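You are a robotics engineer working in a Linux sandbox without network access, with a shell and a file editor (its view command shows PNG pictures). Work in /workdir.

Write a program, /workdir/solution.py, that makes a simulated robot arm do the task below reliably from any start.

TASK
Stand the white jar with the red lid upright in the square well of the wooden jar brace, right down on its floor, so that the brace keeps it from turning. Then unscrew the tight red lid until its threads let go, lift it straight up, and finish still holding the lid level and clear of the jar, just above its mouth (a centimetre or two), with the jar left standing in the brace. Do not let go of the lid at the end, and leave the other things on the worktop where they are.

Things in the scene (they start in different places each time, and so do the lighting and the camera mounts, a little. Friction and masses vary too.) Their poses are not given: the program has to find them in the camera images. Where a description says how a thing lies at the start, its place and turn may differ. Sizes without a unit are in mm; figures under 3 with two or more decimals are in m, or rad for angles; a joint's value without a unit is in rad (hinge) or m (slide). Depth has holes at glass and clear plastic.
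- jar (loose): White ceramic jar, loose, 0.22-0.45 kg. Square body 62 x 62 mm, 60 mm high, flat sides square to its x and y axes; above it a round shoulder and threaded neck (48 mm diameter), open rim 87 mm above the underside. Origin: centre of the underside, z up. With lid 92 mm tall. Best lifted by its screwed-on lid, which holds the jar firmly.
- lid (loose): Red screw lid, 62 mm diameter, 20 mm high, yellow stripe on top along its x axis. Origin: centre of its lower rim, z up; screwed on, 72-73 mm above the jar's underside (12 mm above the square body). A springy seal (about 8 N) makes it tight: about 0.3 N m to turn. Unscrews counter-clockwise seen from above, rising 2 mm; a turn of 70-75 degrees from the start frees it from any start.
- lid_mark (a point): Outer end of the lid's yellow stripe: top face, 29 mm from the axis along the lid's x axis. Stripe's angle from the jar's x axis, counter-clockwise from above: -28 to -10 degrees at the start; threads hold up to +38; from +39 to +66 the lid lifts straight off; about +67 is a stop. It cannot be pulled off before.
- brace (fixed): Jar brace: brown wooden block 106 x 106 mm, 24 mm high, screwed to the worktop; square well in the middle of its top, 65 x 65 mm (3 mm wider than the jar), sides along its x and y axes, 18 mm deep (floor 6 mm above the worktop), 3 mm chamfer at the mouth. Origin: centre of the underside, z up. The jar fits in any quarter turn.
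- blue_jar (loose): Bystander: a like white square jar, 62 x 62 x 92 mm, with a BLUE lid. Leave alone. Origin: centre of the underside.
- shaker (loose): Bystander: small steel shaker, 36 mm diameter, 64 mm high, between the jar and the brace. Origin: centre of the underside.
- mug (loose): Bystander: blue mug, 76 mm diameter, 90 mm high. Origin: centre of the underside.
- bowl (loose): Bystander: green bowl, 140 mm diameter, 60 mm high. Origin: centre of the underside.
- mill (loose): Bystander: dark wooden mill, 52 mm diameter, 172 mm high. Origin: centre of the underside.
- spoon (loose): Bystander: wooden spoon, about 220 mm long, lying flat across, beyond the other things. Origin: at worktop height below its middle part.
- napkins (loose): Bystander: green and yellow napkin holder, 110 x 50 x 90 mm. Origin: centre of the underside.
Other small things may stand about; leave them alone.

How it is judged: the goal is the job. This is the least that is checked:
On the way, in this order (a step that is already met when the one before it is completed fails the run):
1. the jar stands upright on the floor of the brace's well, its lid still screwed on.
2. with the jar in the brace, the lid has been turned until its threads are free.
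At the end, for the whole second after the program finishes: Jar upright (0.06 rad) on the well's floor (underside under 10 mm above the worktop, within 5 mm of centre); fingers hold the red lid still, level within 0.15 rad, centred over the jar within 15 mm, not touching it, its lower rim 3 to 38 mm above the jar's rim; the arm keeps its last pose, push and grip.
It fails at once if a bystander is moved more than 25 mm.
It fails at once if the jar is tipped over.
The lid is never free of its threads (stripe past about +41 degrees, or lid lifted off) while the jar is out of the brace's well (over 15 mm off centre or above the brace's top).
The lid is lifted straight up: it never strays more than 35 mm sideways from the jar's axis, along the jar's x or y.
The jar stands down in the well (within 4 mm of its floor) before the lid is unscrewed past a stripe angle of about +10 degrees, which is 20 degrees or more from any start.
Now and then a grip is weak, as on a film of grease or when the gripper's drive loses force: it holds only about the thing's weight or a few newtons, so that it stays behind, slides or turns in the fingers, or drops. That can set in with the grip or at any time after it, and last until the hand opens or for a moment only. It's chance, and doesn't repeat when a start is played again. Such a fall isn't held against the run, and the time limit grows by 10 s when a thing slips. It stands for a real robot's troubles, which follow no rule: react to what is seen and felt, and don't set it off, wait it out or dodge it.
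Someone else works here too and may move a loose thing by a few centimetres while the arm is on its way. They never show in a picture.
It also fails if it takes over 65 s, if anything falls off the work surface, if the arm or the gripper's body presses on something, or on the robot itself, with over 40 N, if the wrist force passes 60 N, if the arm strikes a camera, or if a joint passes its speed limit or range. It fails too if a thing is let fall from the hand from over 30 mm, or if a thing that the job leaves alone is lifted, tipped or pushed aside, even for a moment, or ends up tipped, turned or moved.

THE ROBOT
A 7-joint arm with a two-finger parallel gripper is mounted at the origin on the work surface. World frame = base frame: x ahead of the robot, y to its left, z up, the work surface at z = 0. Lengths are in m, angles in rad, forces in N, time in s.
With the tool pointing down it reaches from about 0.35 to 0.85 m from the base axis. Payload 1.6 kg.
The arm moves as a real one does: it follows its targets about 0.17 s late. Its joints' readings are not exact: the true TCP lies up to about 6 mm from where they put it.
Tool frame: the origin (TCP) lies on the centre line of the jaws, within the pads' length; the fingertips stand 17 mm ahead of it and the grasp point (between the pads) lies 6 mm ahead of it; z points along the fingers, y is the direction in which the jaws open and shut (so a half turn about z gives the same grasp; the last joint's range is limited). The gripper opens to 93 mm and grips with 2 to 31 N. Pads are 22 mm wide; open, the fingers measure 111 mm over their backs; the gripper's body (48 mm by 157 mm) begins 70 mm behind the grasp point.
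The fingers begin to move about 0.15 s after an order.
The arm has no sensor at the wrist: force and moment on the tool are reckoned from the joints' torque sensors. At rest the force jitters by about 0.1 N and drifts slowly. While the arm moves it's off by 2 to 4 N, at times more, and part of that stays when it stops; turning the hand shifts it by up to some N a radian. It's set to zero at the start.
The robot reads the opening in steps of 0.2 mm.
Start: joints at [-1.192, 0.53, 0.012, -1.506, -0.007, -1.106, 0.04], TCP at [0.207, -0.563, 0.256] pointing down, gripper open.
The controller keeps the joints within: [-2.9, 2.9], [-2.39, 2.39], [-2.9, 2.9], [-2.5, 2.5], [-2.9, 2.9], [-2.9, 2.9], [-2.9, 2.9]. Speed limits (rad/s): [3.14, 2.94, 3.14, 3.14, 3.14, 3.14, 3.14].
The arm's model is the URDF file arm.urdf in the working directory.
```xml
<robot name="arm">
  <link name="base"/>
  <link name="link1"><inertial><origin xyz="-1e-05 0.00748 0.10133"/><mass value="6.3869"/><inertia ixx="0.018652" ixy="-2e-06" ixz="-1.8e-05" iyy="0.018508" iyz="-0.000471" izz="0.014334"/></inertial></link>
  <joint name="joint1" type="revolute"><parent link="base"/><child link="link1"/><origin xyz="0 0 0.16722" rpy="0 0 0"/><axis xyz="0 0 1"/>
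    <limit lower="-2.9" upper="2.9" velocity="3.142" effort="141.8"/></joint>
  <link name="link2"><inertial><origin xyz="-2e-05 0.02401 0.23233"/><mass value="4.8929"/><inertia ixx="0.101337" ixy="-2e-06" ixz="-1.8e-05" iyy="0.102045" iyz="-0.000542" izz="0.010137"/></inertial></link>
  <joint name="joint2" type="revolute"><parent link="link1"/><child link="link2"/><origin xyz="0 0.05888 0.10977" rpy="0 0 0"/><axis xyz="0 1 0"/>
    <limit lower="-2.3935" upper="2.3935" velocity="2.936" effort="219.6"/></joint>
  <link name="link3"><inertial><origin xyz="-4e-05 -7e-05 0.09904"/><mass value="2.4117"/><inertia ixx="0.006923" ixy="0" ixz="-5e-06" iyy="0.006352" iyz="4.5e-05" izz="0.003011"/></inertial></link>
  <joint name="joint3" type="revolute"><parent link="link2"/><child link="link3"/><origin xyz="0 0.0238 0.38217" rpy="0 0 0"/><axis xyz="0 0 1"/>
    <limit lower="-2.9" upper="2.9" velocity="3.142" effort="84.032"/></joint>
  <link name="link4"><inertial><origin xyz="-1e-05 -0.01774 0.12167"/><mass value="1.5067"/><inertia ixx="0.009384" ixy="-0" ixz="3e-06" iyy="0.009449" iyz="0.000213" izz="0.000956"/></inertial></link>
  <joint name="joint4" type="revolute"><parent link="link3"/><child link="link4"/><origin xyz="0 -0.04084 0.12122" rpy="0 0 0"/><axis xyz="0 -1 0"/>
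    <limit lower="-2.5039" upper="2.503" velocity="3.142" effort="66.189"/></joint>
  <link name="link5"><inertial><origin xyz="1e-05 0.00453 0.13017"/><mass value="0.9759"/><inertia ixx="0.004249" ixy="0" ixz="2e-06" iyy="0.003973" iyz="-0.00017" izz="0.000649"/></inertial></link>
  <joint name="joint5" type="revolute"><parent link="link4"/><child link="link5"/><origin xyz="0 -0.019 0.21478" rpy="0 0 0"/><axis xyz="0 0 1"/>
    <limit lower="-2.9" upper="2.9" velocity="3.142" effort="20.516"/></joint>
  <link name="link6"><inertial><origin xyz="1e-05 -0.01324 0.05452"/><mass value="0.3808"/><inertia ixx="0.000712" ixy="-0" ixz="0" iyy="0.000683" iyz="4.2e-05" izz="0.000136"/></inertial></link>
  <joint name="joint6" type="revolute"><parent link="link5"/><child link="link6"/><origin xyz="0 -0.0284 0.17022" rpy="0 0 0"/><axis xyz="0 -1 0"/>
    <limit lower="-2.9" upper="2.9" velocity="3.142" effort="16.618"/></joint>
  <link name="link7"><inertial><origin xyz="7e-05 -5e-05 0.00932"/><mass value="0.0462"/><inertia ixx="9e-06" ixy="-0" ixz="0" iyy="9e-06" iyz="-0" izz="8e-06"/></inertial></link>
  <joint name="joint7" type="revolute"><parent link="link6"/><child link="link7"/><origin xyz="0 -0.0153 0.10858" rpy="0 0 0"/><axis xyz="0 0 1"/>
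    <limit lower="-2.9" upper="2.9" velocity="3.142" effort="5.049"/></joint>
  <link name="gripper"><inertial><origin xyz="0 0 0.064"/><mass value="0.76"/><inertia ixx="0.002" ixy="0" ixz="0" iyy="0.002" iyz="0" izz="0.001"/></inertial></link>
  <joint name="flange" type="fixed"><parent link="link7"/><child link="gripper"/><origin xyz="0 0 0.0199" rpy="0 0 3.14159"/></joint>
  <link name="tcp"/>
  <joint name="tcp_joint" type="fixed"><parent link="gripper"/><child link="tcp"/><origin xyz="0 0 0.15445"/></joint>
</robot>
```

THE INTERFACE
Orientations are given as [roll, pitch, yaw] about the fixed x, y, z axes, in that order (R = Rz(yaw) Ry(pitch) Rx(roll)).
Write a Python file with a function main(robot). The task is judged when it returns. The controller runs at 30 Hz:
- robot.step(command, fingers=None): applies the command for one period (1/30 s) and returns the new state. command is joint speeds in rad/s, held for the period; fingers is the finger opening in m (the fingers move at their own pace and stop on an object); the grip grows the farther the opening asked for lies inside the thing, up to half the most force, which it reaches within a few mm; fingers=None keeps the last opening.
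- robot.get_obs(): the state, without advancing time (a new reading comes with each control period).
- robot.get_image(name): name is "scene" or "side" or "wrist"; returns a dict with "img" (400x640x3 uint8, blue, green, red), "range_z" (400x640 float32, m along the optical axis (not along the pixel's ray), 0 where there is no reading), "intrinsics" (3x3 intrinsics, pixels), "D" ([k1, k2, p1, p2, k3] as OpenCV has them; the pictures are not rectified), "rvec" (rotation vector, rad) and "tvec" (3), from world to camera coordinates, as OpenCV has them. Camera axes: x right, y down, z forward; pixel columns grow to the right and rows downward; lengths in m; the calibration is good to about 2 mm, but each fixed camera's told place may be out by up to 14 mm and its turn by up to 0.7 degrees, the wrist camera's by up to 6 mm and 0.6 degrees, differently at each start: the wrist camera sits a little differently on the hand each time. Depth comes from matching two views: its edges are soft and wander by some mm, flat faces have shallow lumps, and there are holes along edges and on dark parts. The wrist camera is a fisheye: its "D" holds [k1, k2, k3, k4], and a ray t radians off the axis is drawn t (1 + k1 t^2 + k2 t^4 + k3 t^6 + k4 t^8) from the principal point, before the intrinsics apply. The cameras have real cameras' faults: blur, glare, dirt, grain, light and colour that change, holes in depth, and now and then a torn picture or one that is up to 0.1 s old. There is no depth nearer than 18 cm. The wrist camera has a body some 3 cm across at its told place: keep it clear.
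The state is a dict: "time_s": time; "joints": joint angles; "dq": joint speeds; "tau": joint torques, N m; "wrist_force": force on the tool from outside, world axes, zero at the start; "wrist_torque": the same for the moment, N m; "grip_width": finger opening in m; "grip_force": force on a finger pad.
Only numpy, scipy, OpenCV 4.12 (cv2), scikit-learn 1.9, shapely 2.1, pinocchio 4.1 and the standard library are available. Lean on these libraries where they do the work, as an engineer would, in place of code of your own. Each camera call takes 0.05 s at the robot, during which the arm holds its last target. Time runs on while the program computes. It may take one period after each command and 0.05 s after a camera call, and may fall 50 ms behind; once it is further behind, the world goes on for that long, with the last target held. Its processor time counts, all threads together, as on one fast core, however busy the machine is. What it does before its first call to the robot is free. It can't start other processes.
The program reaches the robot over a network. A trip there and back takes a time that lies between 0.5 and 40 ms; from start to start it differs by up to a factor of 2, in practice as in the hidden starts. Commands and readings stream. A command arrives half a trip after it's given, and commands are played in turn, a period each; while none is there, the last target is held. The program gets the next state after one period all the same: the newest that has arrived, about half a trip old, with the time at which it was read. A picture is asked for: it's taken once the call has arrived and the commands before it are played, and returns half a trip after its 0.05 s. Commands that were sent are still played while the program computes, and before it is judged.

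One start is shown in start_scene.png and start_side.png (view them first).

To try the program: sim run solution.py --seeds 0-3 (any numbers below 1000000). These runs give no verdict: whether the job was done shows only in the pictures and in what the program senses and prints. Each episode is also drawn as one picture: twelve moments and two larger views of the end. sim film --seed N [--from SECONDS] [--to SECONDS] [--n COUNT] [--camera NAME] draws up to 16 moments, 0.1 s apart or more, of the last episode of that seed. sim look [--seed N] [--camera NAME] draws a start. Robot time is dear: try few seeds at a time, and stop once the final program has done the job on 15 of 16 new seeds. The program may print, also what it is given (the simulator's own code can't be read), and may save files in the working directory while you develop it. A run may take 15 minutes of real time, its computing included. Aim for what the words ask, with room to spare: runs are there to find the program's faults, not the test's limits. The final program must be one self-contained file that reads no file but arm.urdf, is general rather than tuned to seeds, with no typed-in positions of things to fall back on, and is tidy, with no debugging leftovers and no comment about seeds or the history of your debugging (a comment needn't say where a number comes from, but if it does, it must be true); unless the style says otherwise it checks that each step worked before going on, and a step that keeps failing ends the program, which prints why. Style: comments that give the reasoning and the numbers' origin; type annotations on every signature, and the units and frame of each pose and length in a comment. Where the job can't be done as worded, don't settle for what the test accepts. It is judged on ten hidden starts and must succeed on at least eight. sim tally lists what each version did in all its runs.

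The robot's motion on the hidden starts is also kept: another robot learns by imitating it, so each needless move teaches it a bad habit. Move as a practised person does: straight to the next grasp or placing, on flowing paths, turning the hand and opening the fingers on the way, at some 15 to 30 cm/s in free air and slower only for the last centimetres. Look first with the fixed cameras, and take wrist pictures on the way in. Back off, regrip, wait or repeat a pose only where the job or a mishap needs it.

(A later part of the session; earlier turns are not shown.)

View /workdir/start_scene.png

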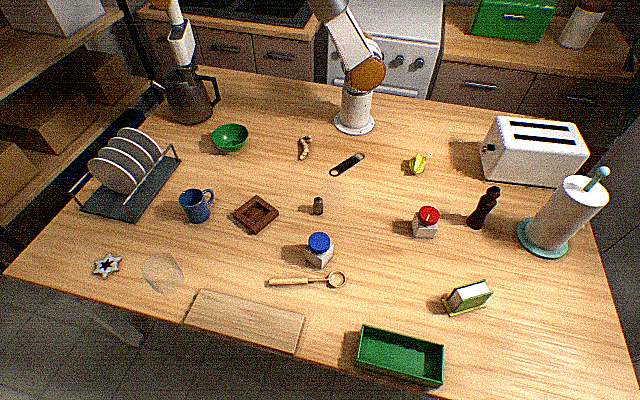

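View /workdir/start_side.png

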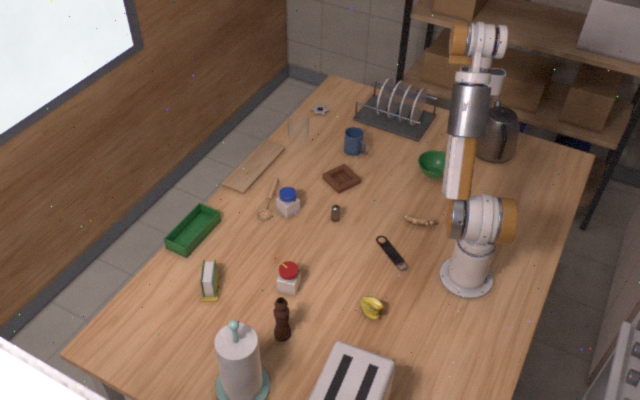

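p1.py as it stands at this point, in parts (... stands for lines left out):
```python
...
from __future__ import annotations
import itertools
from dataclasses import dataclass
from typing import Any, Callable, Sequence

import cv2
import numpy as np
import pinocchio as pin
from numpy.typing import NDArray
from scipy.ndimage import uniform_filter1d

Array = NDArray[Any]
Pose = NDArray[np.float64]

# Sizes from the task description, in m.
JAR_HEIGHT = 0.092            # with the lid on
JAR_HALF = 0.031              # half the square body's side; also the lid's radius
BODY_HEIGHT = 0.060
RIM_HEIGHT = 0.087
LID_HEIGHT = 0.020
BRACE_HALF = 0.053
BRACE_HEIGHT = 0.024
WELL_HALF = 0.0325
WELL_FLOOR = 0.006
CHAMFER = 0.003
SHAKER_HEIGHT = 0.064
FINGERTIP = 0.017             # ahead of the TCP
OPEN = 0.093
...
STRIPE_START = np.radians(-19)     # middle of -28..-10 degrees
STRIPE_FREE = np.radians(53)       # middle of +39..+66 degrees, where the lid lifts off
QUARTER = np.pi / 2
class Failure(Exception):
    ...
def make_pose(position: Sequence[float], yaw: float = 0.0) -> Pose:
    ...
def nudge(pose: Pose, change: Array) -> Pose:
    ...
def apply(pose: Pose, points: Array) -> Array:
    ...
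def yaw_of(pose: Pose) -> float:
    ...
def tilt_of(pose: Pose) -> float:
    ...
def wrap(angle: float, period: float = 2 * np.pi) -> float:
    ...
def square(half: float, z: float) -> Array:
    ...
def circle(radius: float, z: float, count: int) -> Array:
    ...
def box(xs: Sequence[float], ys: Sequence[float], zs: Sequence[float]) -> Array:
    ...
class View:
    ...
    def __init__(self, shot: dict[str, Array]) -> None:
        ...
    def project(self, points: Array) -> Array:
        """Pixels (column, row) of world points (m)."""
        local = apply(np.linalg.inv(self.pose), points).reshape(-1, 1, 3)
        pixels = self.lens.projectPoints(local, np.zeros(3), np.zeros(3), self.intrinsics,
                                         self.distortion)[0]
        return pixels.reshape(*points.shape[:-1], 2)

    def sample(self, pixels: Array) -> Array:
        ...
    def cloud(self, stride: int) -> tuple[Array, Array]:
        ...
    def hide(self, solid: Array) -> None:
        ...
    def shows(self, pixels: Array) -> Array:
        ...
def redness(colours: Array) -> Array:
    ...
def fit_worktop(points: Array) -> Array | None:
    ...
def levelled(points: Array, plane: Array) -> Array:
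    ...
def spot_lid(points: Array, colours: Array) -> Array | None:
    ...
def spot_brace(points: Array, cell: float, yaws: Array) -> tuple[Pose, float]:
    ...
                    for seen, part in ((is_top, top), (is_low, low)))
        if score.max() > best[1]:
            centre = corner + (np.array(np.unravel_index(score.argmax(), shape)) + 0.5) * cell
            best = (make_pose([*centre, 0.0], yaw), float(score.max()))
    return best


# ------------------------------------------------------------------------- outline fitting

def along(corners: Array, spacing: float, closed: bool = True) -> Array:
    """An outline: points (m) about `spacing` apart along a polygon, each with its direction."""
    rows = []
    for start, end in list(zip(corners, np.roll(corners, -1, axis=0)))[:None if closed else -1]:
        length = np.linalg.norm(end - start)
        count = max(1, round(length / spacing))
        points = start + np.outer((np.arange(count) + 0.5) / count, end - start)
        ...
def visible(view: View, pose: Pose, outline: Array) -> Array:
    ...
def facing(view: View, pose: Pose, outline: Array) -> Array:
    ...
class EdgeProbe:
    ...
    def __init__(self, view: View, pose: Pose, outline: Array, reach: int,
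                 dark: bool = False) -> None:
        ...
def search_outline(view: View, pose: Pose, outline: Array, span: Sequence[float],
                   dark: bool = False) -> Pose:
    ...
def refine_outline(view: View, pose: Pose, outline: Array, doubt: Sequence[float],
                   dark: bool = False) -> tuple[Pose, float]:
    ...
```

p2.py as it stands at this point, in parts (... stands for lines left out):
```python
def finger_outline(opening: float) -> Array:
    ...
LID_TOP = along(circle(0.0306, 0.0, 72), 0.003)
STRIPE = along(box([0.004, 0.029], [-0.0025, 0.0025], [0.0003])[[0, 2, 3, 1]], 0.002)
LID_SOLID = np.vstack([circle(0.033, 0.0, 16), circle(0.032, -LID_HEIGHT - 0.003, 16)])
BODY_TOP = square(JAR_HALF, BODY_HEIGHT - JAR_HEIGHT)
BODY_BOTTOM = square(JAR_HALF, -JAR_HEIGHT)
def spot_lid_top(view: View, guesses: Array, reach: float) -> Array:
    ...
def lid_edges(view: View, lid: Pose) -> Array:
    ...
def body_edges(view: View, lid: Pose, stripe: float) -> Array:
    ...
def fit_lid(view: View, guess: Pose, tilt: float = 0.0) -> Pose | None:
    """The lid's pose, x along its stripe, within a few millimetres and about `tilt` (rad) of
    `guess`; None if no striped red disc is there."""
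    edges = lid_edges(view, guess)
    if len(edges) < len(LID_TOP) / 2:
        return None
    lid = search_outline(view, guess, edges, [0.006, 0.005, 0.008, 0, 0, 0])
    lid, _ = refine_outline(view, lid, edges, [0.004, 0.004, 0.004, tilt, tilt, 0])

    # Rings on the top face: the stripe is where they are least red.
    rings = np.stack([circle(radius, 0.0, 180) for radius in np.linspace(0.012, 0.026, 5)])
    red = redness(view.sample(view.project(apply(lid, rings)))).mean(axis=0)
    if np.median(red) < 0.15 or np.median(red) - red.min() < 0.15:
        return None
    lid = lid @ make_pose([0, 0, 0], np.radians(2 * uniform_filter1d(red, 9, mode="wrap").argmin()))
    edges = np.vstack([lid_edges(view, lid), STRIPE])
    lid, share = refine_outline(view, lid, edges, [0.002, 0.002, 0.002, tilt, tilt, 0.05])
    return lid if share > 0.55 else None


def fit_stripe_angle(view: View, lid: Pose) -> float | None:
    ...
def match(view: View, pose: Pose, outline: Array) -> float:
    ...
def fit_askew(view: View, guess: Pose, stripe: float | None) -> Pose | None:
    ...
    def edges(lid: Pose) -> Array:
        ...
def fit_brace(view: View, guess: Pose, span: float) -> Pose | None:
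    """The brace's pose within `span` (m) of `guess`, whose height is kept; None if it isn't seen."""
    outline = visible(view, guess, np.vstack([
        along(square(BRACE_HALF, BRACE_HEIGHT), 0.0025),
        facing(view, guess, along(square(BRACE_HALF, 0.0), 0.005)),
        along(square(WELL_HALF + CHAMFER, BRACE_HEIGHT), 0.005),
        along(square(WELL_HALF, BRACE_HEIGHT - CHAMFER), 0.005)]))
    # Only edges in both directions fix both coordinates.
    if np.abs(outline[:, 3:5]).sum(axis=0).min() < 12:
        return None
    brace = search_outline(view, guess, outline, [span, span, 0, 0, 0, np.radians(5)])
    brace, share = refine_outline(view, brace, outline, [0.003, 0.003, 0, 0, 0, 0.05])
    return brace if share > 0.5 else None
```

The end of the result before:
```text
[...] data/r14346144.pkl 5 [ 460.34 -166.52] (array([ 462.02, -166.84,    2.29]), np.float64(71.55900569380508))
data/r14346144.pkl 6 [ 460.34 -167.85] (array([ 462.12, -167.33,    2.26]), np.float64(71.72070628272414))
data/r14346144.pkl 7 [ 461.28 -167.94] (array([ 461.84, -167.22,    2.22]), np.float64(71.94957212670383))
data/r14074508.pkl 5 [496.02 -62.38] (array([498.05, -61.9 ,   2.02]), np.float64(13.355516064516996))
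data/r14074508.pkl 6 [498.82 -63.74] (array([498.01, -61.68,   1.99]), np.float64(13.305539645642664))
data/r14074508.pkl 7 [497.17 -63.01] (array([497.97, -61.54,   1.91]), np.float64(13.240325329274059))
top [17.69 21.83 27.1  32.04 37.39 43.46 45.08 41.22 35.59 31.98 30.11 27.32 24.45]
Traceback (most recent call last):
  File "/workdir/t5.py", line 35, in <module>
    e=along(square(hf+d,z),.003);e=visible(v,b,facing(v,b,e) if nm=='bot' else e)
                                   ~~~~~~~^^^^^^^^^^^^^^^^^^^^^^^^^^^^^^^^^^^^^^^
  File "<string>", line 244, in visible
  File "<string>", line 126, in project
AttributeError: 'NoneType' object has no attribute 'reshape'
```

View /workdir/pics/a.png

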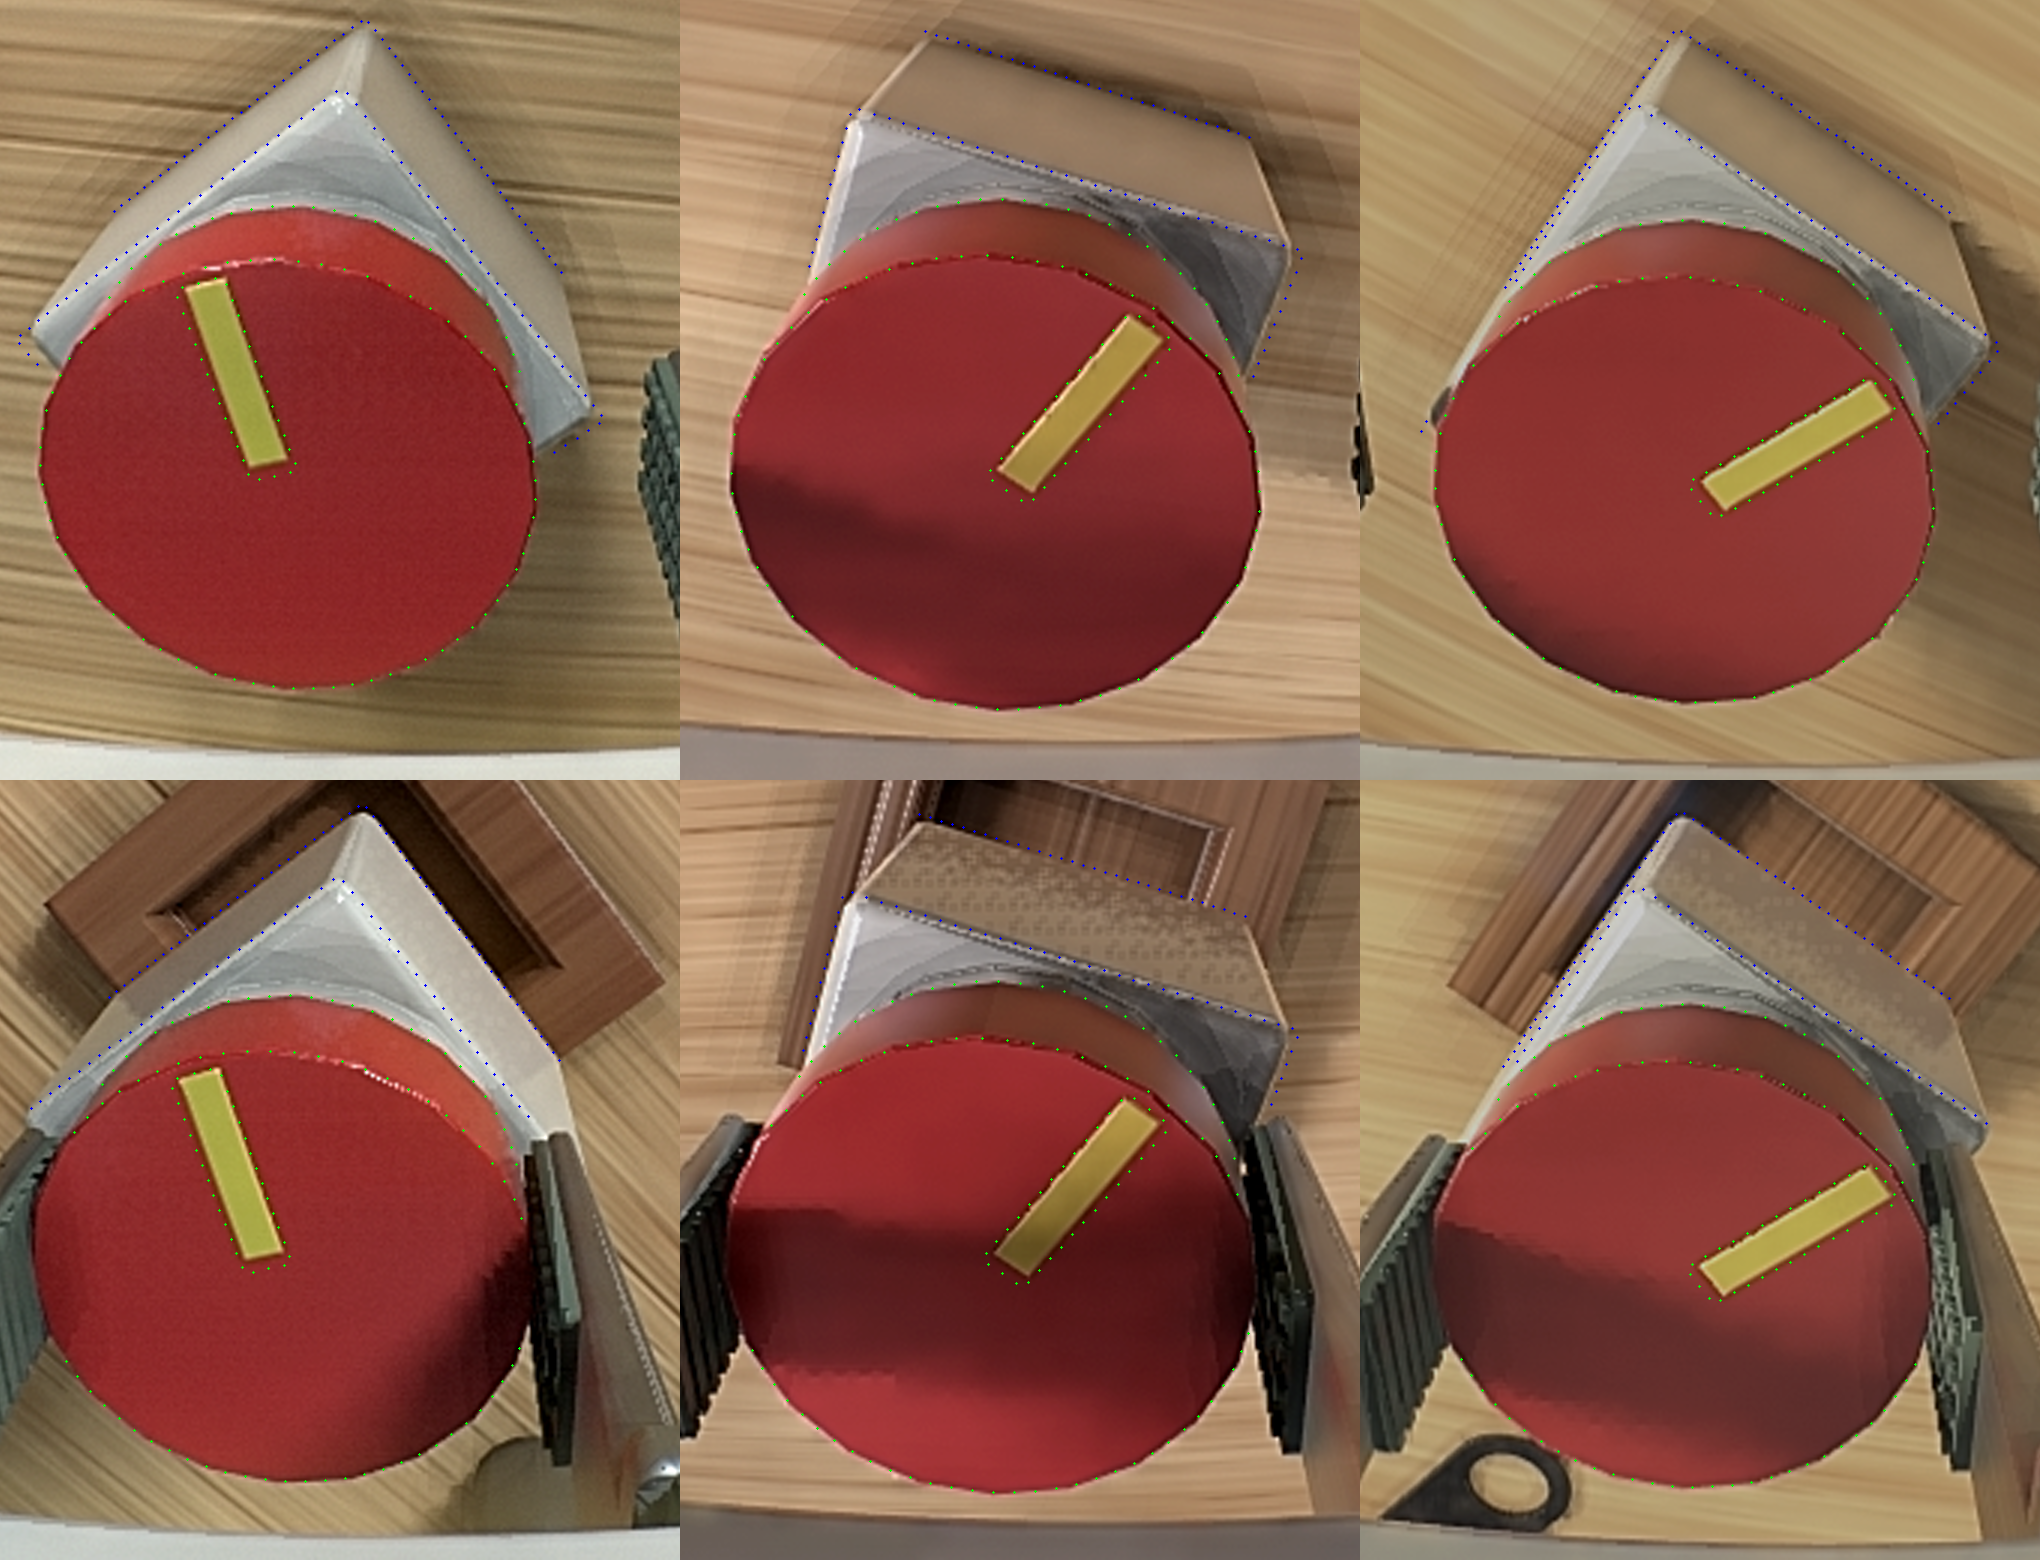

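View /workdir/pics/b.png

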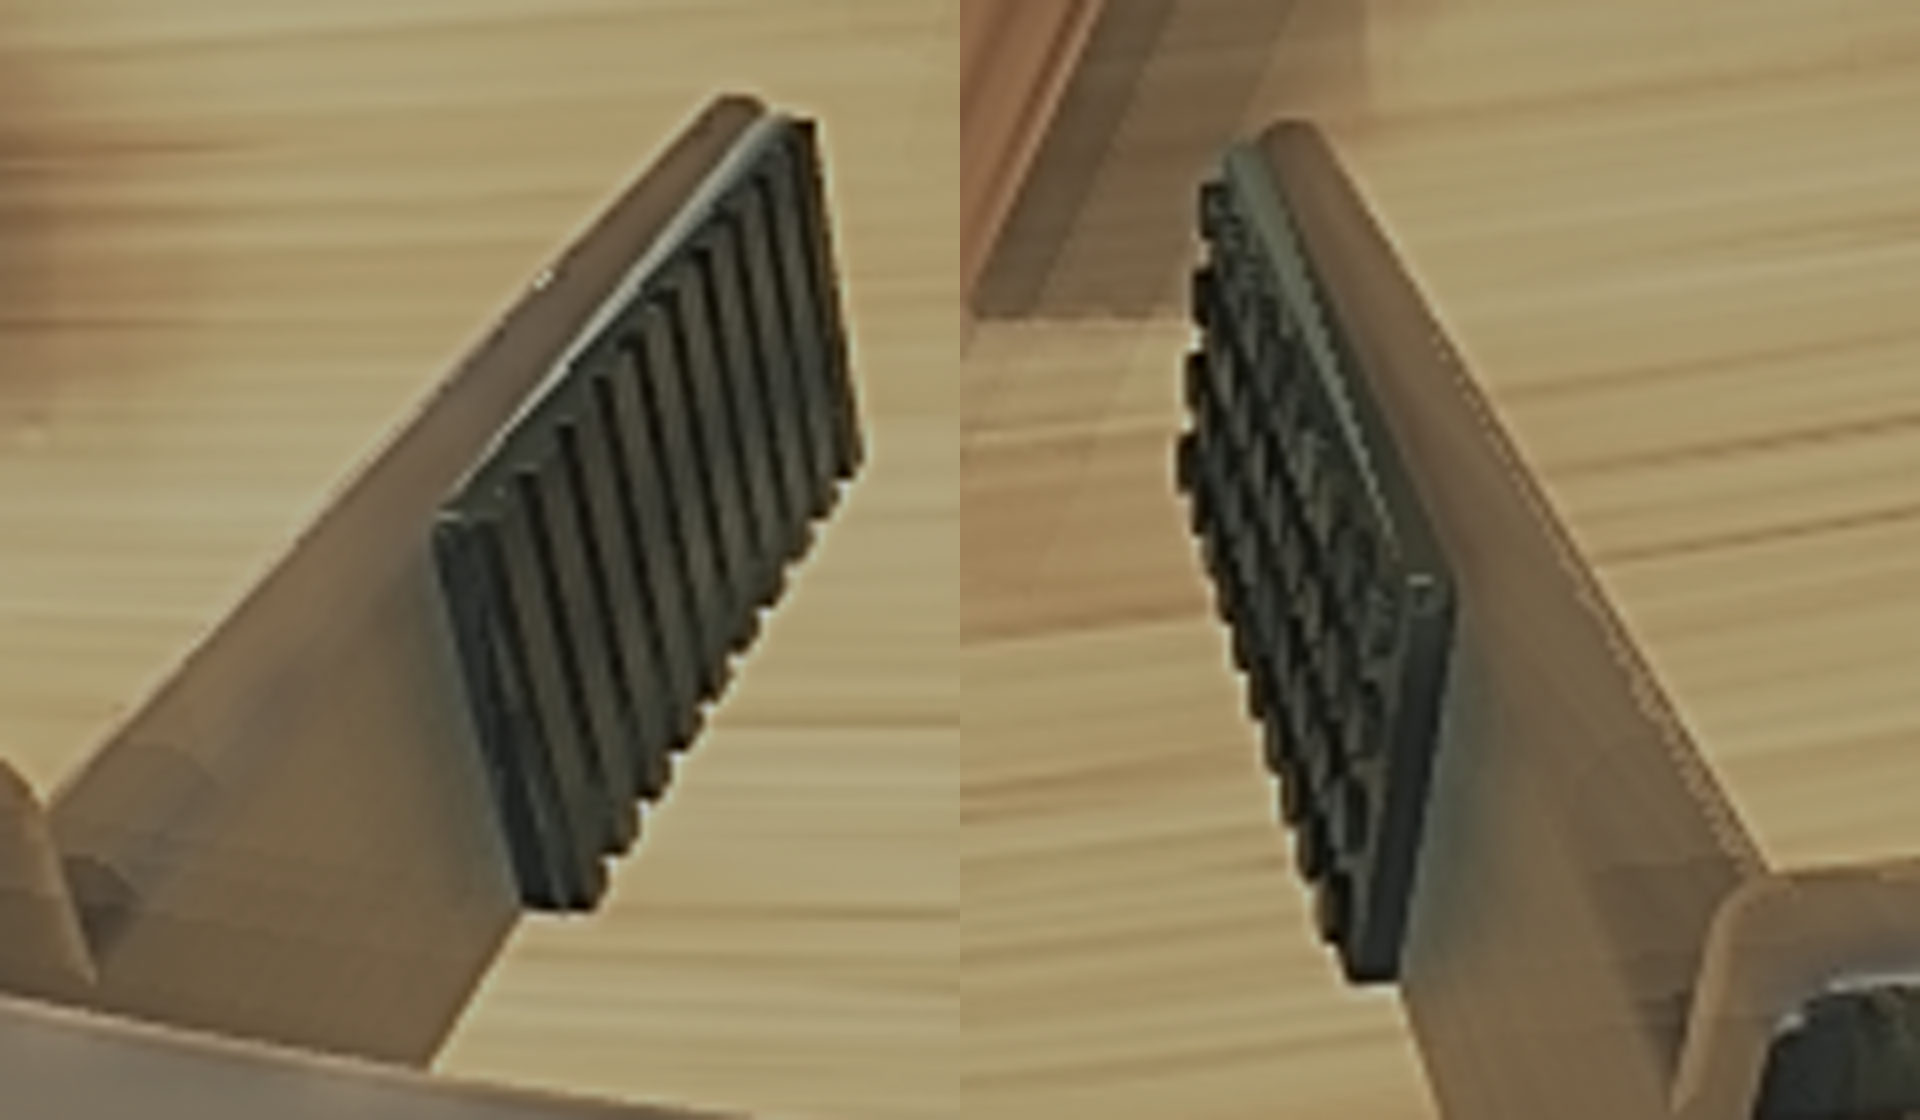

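```bash
cd /workdir; python3 - <<'E'
s=open('p1.py').read()
s=s.replace('''of world points (m)."""
        local''','''of world points (m)."""
        if points.size == 0:
            return np.empty((0, 2))
        local''')
open('p1.py','w').write(s)
s=open('t5.py').read()
s=s.replace("if i==7:","if i==7 or (i==6 and '5256' in f):")
open('t5.py','w').write(s)
E
OMP_NUM_THREADS=1 python3 t5.py | tail -38
```

View /workdir/pics/a.png

View /workdir/pics/b.png

```text
data/r14074508.pkl 6 [498.82 -63.74] (array([498.01, -61.68,   1.99]), np.float64(13.305539645642664))
data/r14074508.pkl 7 [497.17 -63.01] (array([497.97, -61.54,   1.91]), np.float64(13.240325329274059))
top [17.69 21.83 27.1  32.04 37.39 43.46 45.08 41.22 35.59 31.98 30.11 27.32 24.45]
bot [32.74 36.06 41.5  44.66 42.69 43.96 44.99 45.57 42.51 36.18 30.67 29.26 29.11]
mouth [54.1  54.09 50.6  48.49 46.85 49.14 48.44 42.99 33.74 24.81 18.92 17.36 14.8 ]
well [29.75 31.26 33.71 36.12 42.85 51.49 53.69 50.86 48.91 49.03 47.28 48.58 46.2 ]
4.22 (array([ 415.95, -133.87,   94.87]), array([ 0.  , -0.  , 21.27])) 0.073
5.03 (array([ 412.87, -133.06,  102.57]), array([ 0.26,  0.37, 21.33])) 0.053
6.76 (array([561.46, 120.51, 181.05]), array([ 0.06, -0.02, 53.07])) 0.051
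7.39 (array([592.83, 178.32, 179.76]), array([ 0.  , -0.  , 62.45])) 0.047
7.39 (array([593.82, 179.38, 174.25]), array([-0.15, -0.14, 63.18])) 0.052
7.86 (array([592.6 , 181.16, 148.71]), array([-0.04, -2.53, 61.65])) 0.05
8.36 (array([591.15, 177.44, 121.18]), array([ 1.35, -6.02, 57.65])) 0.052
8.72 (array([587.68, 175.6 , 121.23]), array([-0.19, -8.63, 58.32])) 0.046
9.76 (array([589.52, 177.55, 116.45]), array([-1.27, -9.57, 55.44])) 0.051
10.12 (array([587.46, 176.97, 119.93]), array([-1.07, -9.35, 55.34])) 0.054
11.19 (array([590.14, 177.58, 117.05]), array([-1.24, -9.59, 56.02])) 0.052
11.56 (array([588.42, 176.68, 119.79]), array([-0.75, -9.41, 56.14])) 0.05
12.62 (array([588.98, 177.16, 117.05]), array([-1.01, -9.62, 56.67])) 0.051
13.19 (array([587.77, 177.76, 121.31]), array([-0.89, -9.58, 56.67])) 0.053
14.06 (array([586.04, 152.57, 106.39]), array([  6.31, -22.71,  58.67])) 0.059
15.16 (array([591.33, 159.19, 105.82]), array([  7.28, -18.15,  60.76])) 0.063
16.19 (array([591.39, 159.69, 106.44]), array([  7.34, -18.09,  60.89])) 0.059
17.46 (array([591.47, 159.11, 106.7 ]), array([  7.42, -18.28,  60.51])) 0.057
18.26 (array([594.83, 163.78, 119.25]), array([  7.68, -14.03,  61.45])) 0.051
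18.26 (array([600.27, 166.75, 131.49]), array([  5.18, -11.49,  61.62])) 0.051
18.59 (array([602.16, 165.1 , 128.84]), array([ 7.75, -9.25, 68.47])) 0.04
18.59 (array([595.93, 162.87, 119.18]), array([  8.28, -13.2 ,  61.25])) 0.046
19.66 (array([590.87, 158.9 , 106.6 ]), array([  7.79, -16.91,  60.2 ])) 0.055
20.26 (array([590.05, 158.64, 104.94]), array([  8.01, -17.26,  59.98])) 0.046
21.02 (array([591.56, 156.18, 117.9 ]), array([  5.49, -12.61,  61.89])) 0.045
21.02 (array([589.47, 156.33, 119.53]), array([  6.76, -16.58,  60.66])) 0.045
21.36 (array([592.39, 157.08, 121.92]), array([  6.46, -16.83,  60.75])) 0.039
22.39 (array([595.07, 162.1 , 111.8 ]), array([  6.25, -12.03,  64.48])) 0.056
22.76 (array([594.69, 161.82, 111.59]), array([  6.4 , -12.47,  63.88])) 0.057
23.52 (array([588.84, 155.74, 113.69]), array([  5.61, -15.37,  60.98])) 0.052
23.52 (array([588.98, 155.73, 116.09]), array([  5.66, -15.25,  60.92])) 0.049
24.43 (array([588.47, 169.27, 145.75]), array([  2.09, -15.25,  41.64])) 0.049
```

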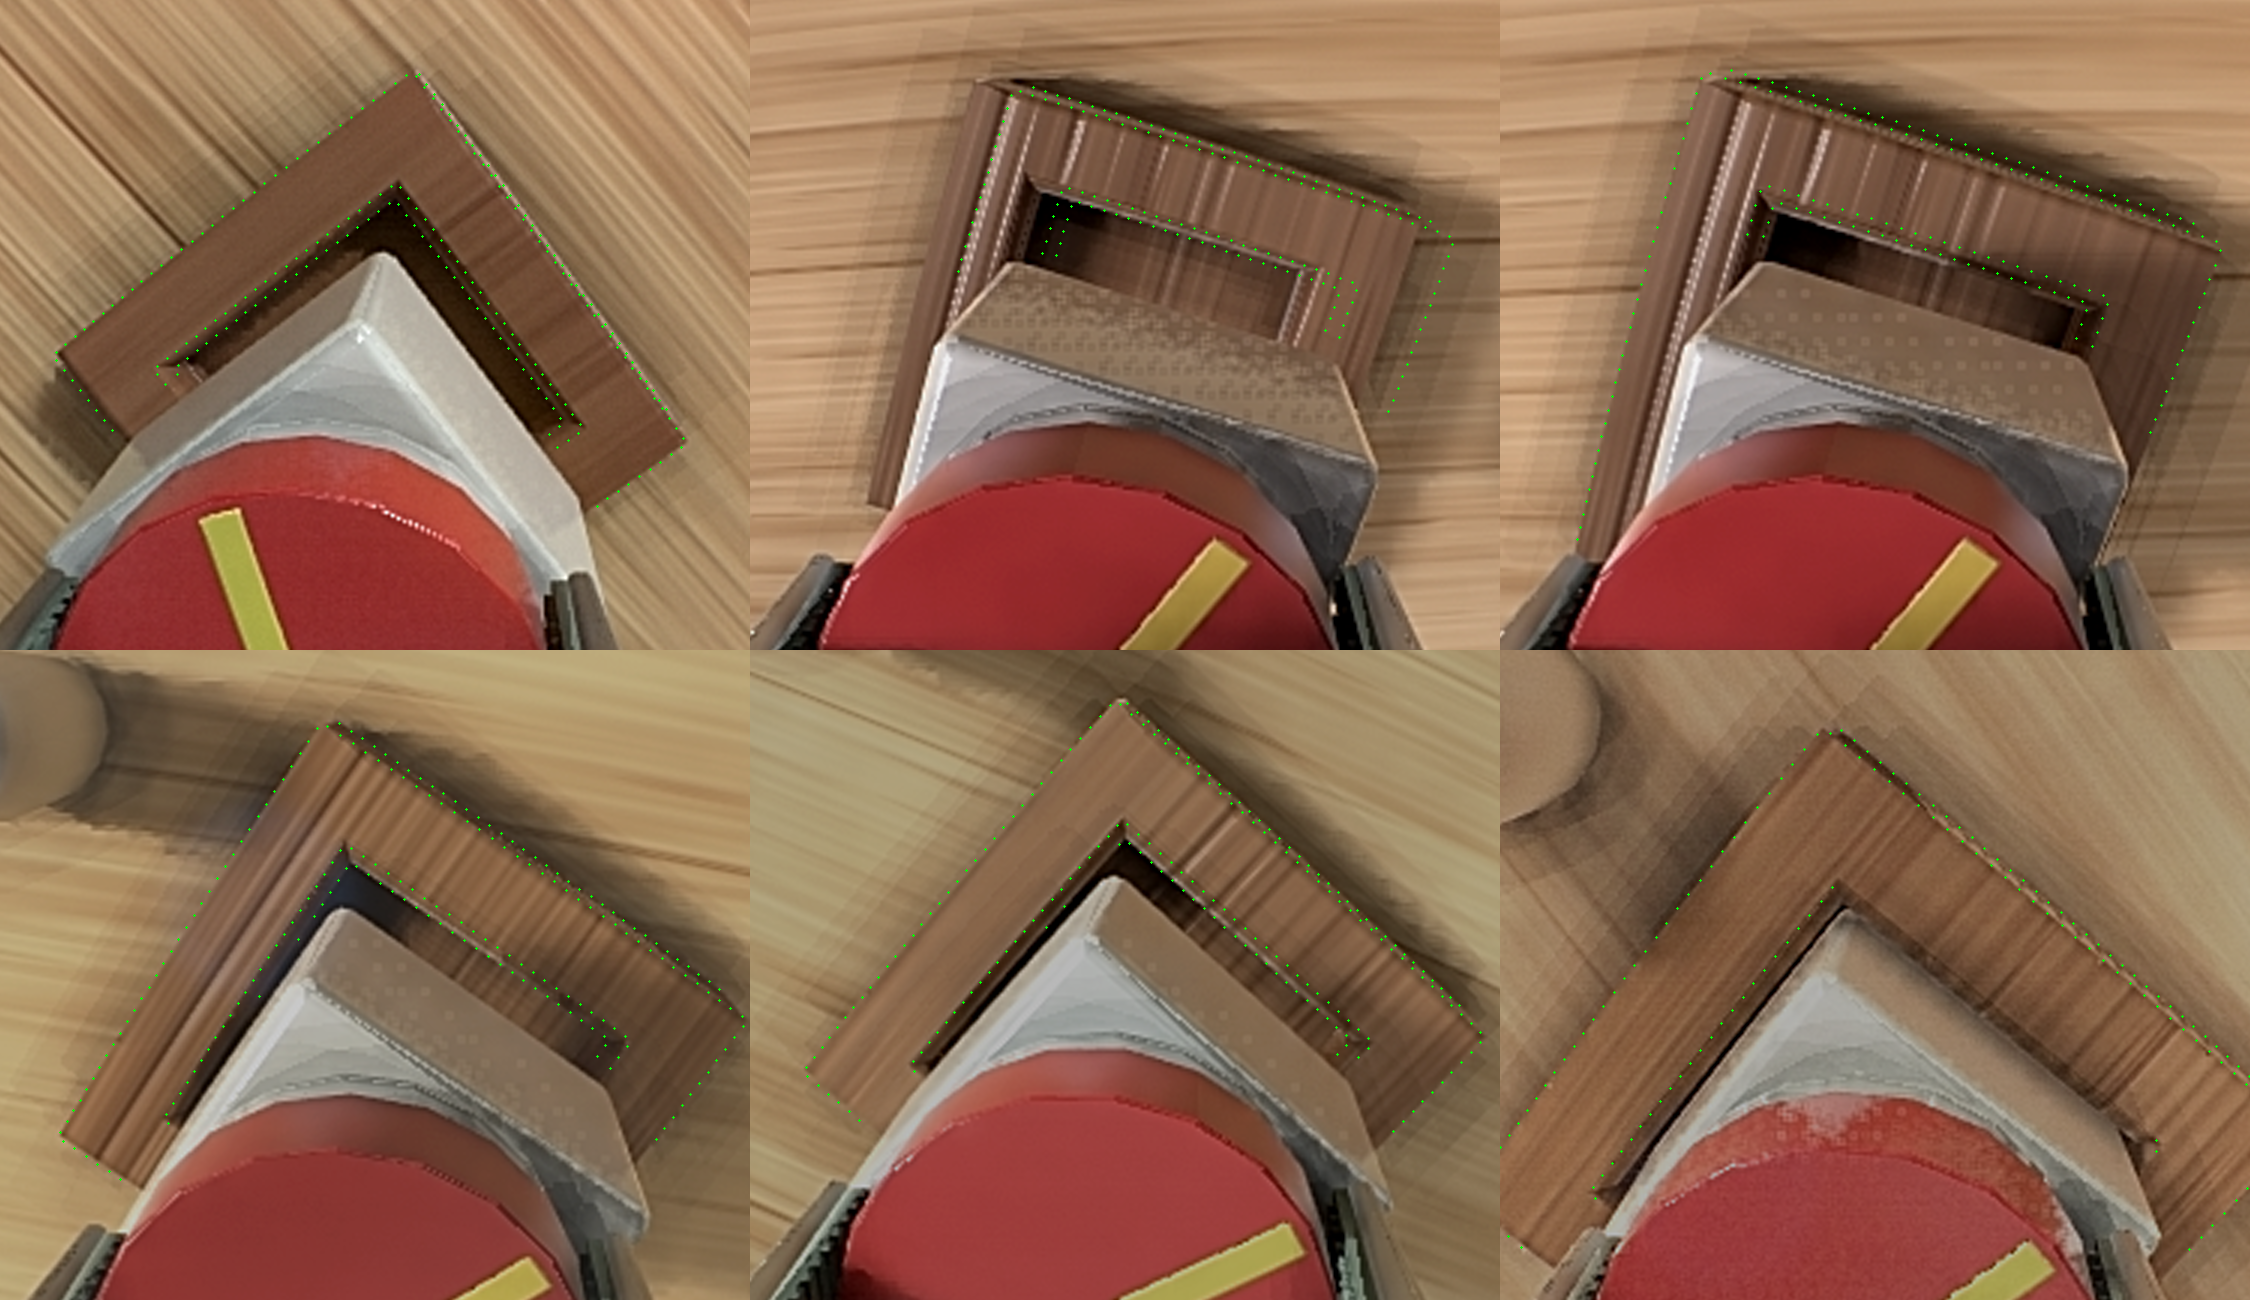

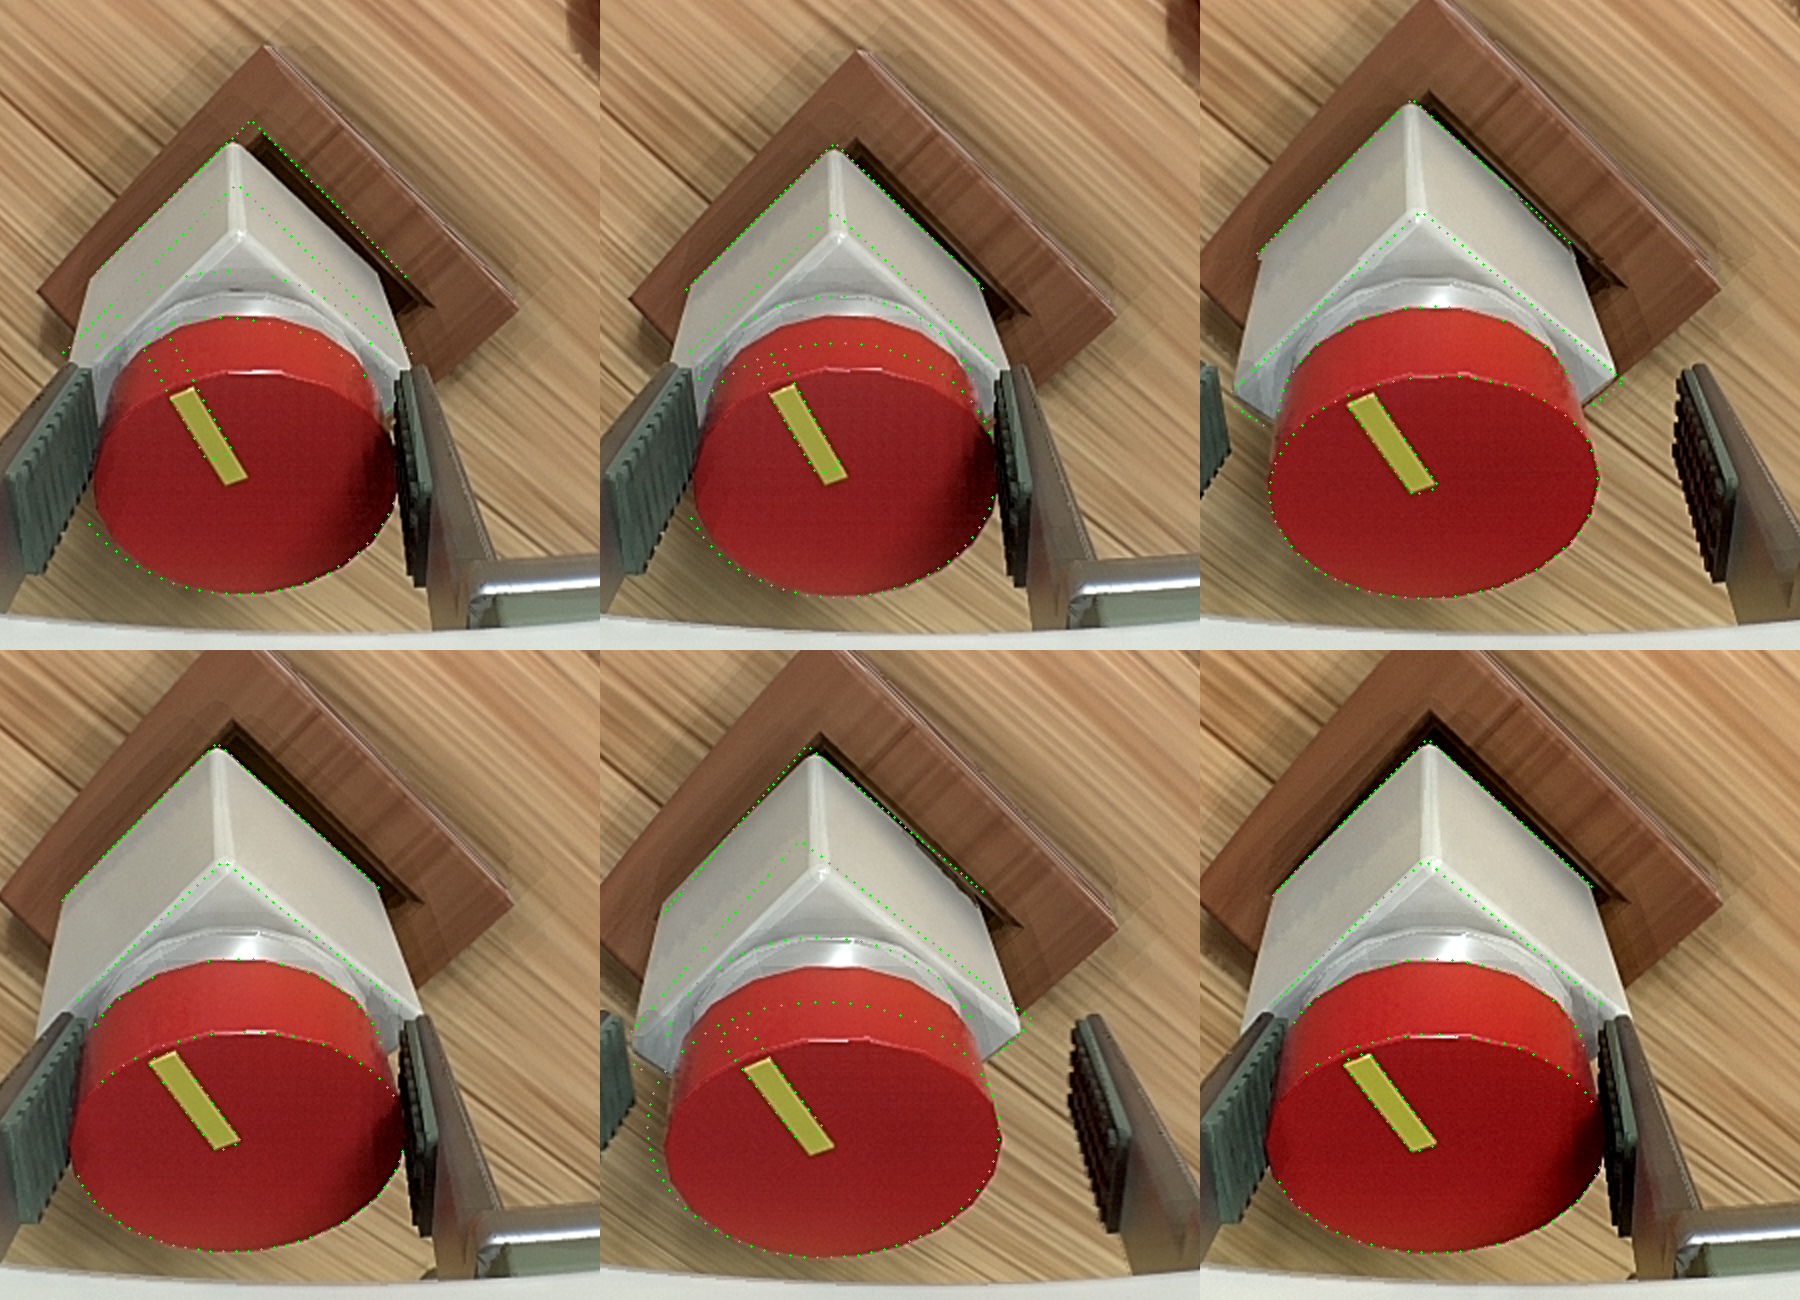

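```bash
cd /workdir; python3 - <<'E'
s=open('p1.py').read()
s=s.replace("from scipy.ndimage import uniform_filter1d\n","from scipy.ndimage import uniform_filter1d\nfrom scipy.optimize import least_squares\nfrom scipy.special import expit\n")
s=s.replace('''

# ------------------------------------------------------------------------- outline''','''

def settle_brace(points: Array, guess: Pose) -> Pose:
    """The brace's pose near `guess` by least squares on the heights of a levelled cloud."""
    local = apply(np.linalg.inv(guess), points)
    near = np.abs(local[:, :2]).max(axis=1) < 0.066
    (x, y), height = local[near, :2].T, points[near, 2]

    def misfit(change: Array) -> Array:
        """Height errors (m), for a change of x, y (m), yaw (rad) and the depth edges' swell (m)."""
        dx, dy, yaw, swell = change
        ring = np.maximum(np.abs(x - dx + yaw * y), np.abs(y - dy - yaw * x))
        softness = 0.0015  # of depth edges, m
        floor = WELL_FLOOR + (BRACE_HEIGHT - WELL_FLOOR) * expit(
            (ring - WELL_HALF + swell) / softness)
        return floor * expit((BRACE_HALF + swell - ring) / softness) - height

    dx, dy, yaw, _ = least_squares(misfit, np.zeros(4), x_scale=[0.001, 0.001, 0.02, 0.001],
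                                   loss="soft_l1", f_scale=0.003, max_nfev=8).x
    return guess @ make_pose([dx, dy, 0], yaw)


# ------------------------------------------------------------------------- outline''')
open('p1.py','w').write(s)
s=open('p2.py').read()
s=s.replace('''    edges = np.vstack([lid_edges(view, lid), STRIPE])
    lid, share''','''    edges = np.vstack([lid_edges(view, lid), STRIPE])
    if tilt:  # A tilted lid shows much of its red side, and only the stripe tells top from side.
        lid = search_outline(view, lid, edges, [0.008, 0.008, 0.008, 0, 0, 0])
    lid, share''').replace("[span, span, 0, 0, 0, np.radians(5)]","[span, span, 0, 0, 0, np.radians(2.5)]")
open('p2.py','w').write(s)
E
cat > t6.py <<'E'
exec(open('rep.py').read())
F=sys.argv[1:]
for f in F:
    print(f)
    for i,(im,v,h,cam) in enumerate(replay(f)):
        if not(4<i<10 and im['obs']['grip_width']<.07):continue
        lid=fit_lid(v,h@make_pose([0,0,.005]))
        if lid is None: continue
        st=fit_stripe_angle(v,lid) or -.33
        v.hide(apply(lid,LID_SOLID));v.hide(apply(lid@make_pose([0,0,0],-st),np.vstack([BODY_TOP,BODY_BOTTOM])*[1.06,1.06,1]))
        P=v.cloud(3)[0];pl=fit_worktop(P);P=levelled(P,pl);P=P[(abs(P[:,:2]-h[:2,3]).max(1)<.15)&(abs(P[:,2])<.035)&v.shows(v.project(P))]
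        g,sc=spot_brace(P,.003,np.radians(np.arange(0,90,6)));t=time.process_time();g=settle_brace(P,g);t=time.process_time()-t;g[2,3]=pl@[*g[:2,3],1];b=fit_brace(v,g,.002)
        print(i,'z %.0f sc %.2f'%(h[2,3]*1000,sc),g[:2,3]*1000,'%.1f'%rpy(g)[2],b is not None and (str(b[:3,3]*1000),'%.1f'%rpy(b)[2]),round(t,3))
E
OMP_NUM_THREADS=1 python3 t6.py data/s1.pkl data/r14345256.pkl data/r14345570.pkl data/r14346144.pkl data/r14074508.pkl;  OMP_NUM_THREADS=1 python3 t5.py | tail -19
```

```text
data/s1.pkl
5 z 177 sc 1.56 [592.51 179.31] 84.8 ('[593.42 180.     4.01]', '85.3') 0.01
6 z 176 sc 1.02 [593.02 178.57] 84.9 ('[592.87 178.96   4.34]', '85.1') 0.005
7 z 171 sc 0.95 [593.03 178.56] 85.0 ('[592.94 178.9    4.33]', '85.2') 0.005
8 z 145 sc 0.90 [592.97 178.37] 85.2 ('[593.08 179.02   4.33]', '85.1') 0.005
9 z 118 sc 0.79 [591.16 177.73] 85.4 ('[593.19 178.7    4.37]', '85.2') 0.005
data/r14345256.pkl
5 z 180 sc 1.18 [519.85 104.66] 70.5 ('[520.19 103.28   2.63]', '70.9') 0.006
6 z 178 sc 0.84 [520.19 103.78] 70.3 ('[519.8  103.65   2.73]', '70.5') 0.005
7 z 135 sc 0.85 [520.47 103.95] 70.3 ('[521.93 102.88   2.6 ]', '70.5') 0.005
8 z 92 sc 0.81 [518.18 103.78] 70.6 ('[519.95 103.41   2.56]', '70.6') 0.006
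9 z 95 sc 0.80 [519.82 100.3 ] 70.4 ('[521.31 103.04   2.59]', '70.5') 0.006
data/r14345570.pkl
5 z 176 sc 1.16 [506.56 -60.69] 64.3 ('[506.34 -59.84   2.55]', '63.9') 0.005
6 z 174 sc 1.02 [506.49 -60.13] 64.4 ('[506.59 -59.95   2.47]', '64.3') 0.005
7 z 141 sc 0.97 [506.35 -60.04] 64.2 ('[506.92 -60.09   2.36]', '64.5') 0.006
8 z 96 sc 0.89 [504.96 -60.41] 64.4 ('[507.18 -60.2    2.27]', '64.5') 0.006
9 z 98 sc 0.85 [506.96 -63.1 ] 64.5 ('[507.68 -60.46   2.29]', '64.4') 0.006
data/r14346144.pkl
5 z 177 sc 0.95 [ 461.59 -167.66] 71.7 ('[ 461.94 -167.16    2.3 ]', '71.6') 0.005
6 z 176 sc 1.02 [ 461.7  -167.04] 71.6 ('[ 462.13 -167.34    2.26]', '71.7') 0.006
7 z 145 sc 0.94 [ 461.43 -167.28] 71.6 ('[ 462.52 -167.43    2.22]', '71.9') 0.005
8 z 97 sc 0.91 [ 459.87 -167.69] 71.7 ('[ 463.05 -167.61    2.12]', '71.9') 0.007
9 z 99 sc 0.89 [ 462.25 -170.58] 71.6 ('[ 462.13 -167.69    2.09]', '71.8') 0.006
data/r14074508.pkl
5 z 173 sc 0.98 [497.64 -62.11] 13.1 ('[498.08 -61.86   2.03]', '13.3') 0.006
6 z 129 sc 0.96 [497.6  -61.93] 13.1 ('[498.09 -61.64   1.97]', '13.3') 0.006
7 z 94 sc 0.89 [495.48 -64.43] 13.4 ('[498.02 -61.63   1.91]', '13.2') 0.006
8 z 97 sc 0.84 [499.61 -64.26] 13.3 ('[498.41 -61.58   1.85]', '13.2') 0.006
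9 z 124 sc 0.87 [499.56 -63.73] 13.3 ('[498.67 -61.51   1.9 ]', '13.4') 0.006
13.19 (array([587.77, 177.76, 121.31]), array([-0.89, -9.58, 56.67])) 0.073
14.06 (array([586.03, 152.55, 106.37]), array([  6.31, -22.73,  58.68])) 0.075
15.16 (array([591.32, 159.22, 105.92]), array([  7.29, -18.1 ,  60.6 ])) 0.071
16.19 (array([591.16, 159.48, 106.03]), array([  7.32, -18.27,  60.87])) 0.081
17.46 (array([591.52, 159.14, 106.71]), array([  7.45, -18.2 ,  60.64])) 0.082
18.26 (array([589.1 , 158.52, 110.92]), array([  7.33, -19.07,  60.49])) 0.073
18.26 (array([600.41, 166.81, 131.64]), array([  5.24, -11.39,  61.67])) 0.075
18.59 (array([594.1 , 161.31, 122.89]), array([  8.25, -15.23,  52.76])) 0.066
18.59 (array([591.49, 158.92, 112.64]), array([  8.03, -16.92,  60.46])) 0.067
19.66 (array([590.87, 158.9 , 106.6 ]), array([  7.79, -16.91,  60.2 ])) 0.081
20.26 (array([590.05, 158.64, 104.94]), array([  8.01, -17.26,  59.98])) 0.072
21.02 (array([588.97, 156.21, 112.71]), array([  6.54, -16.88,  60.74])) 0.074
21.02 (array([589.45, 156.31, 119.52]), array([  6.76, -16.6 ,  60.66])) 0.073
21.36 (array([592.38, 157.08, 121.91]), array([  6.46, -16.84,  60.73])) 0.056
22.39 (array([589.63, 157.  , 106.39]), array([  6.63, -16.18,  60.71])) 0.088
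22.76 (array([589.51, 156.94, 106.35]), array([  6.55, -16.32,  60.74])) 0.075
23.52 (array([588.85, 155.74, 113.7 ]), array([  5.61, -15.38,  61.01])) 0.067
23.52 (array([588.97, 155.72, 116.06]), array([  5.66, -15.26,  60.94])) 0.068
24.43 (array([588.23, 169.1 , 145.55]), array([  2.07, -15.48,  41.6 ])) 0.058
```

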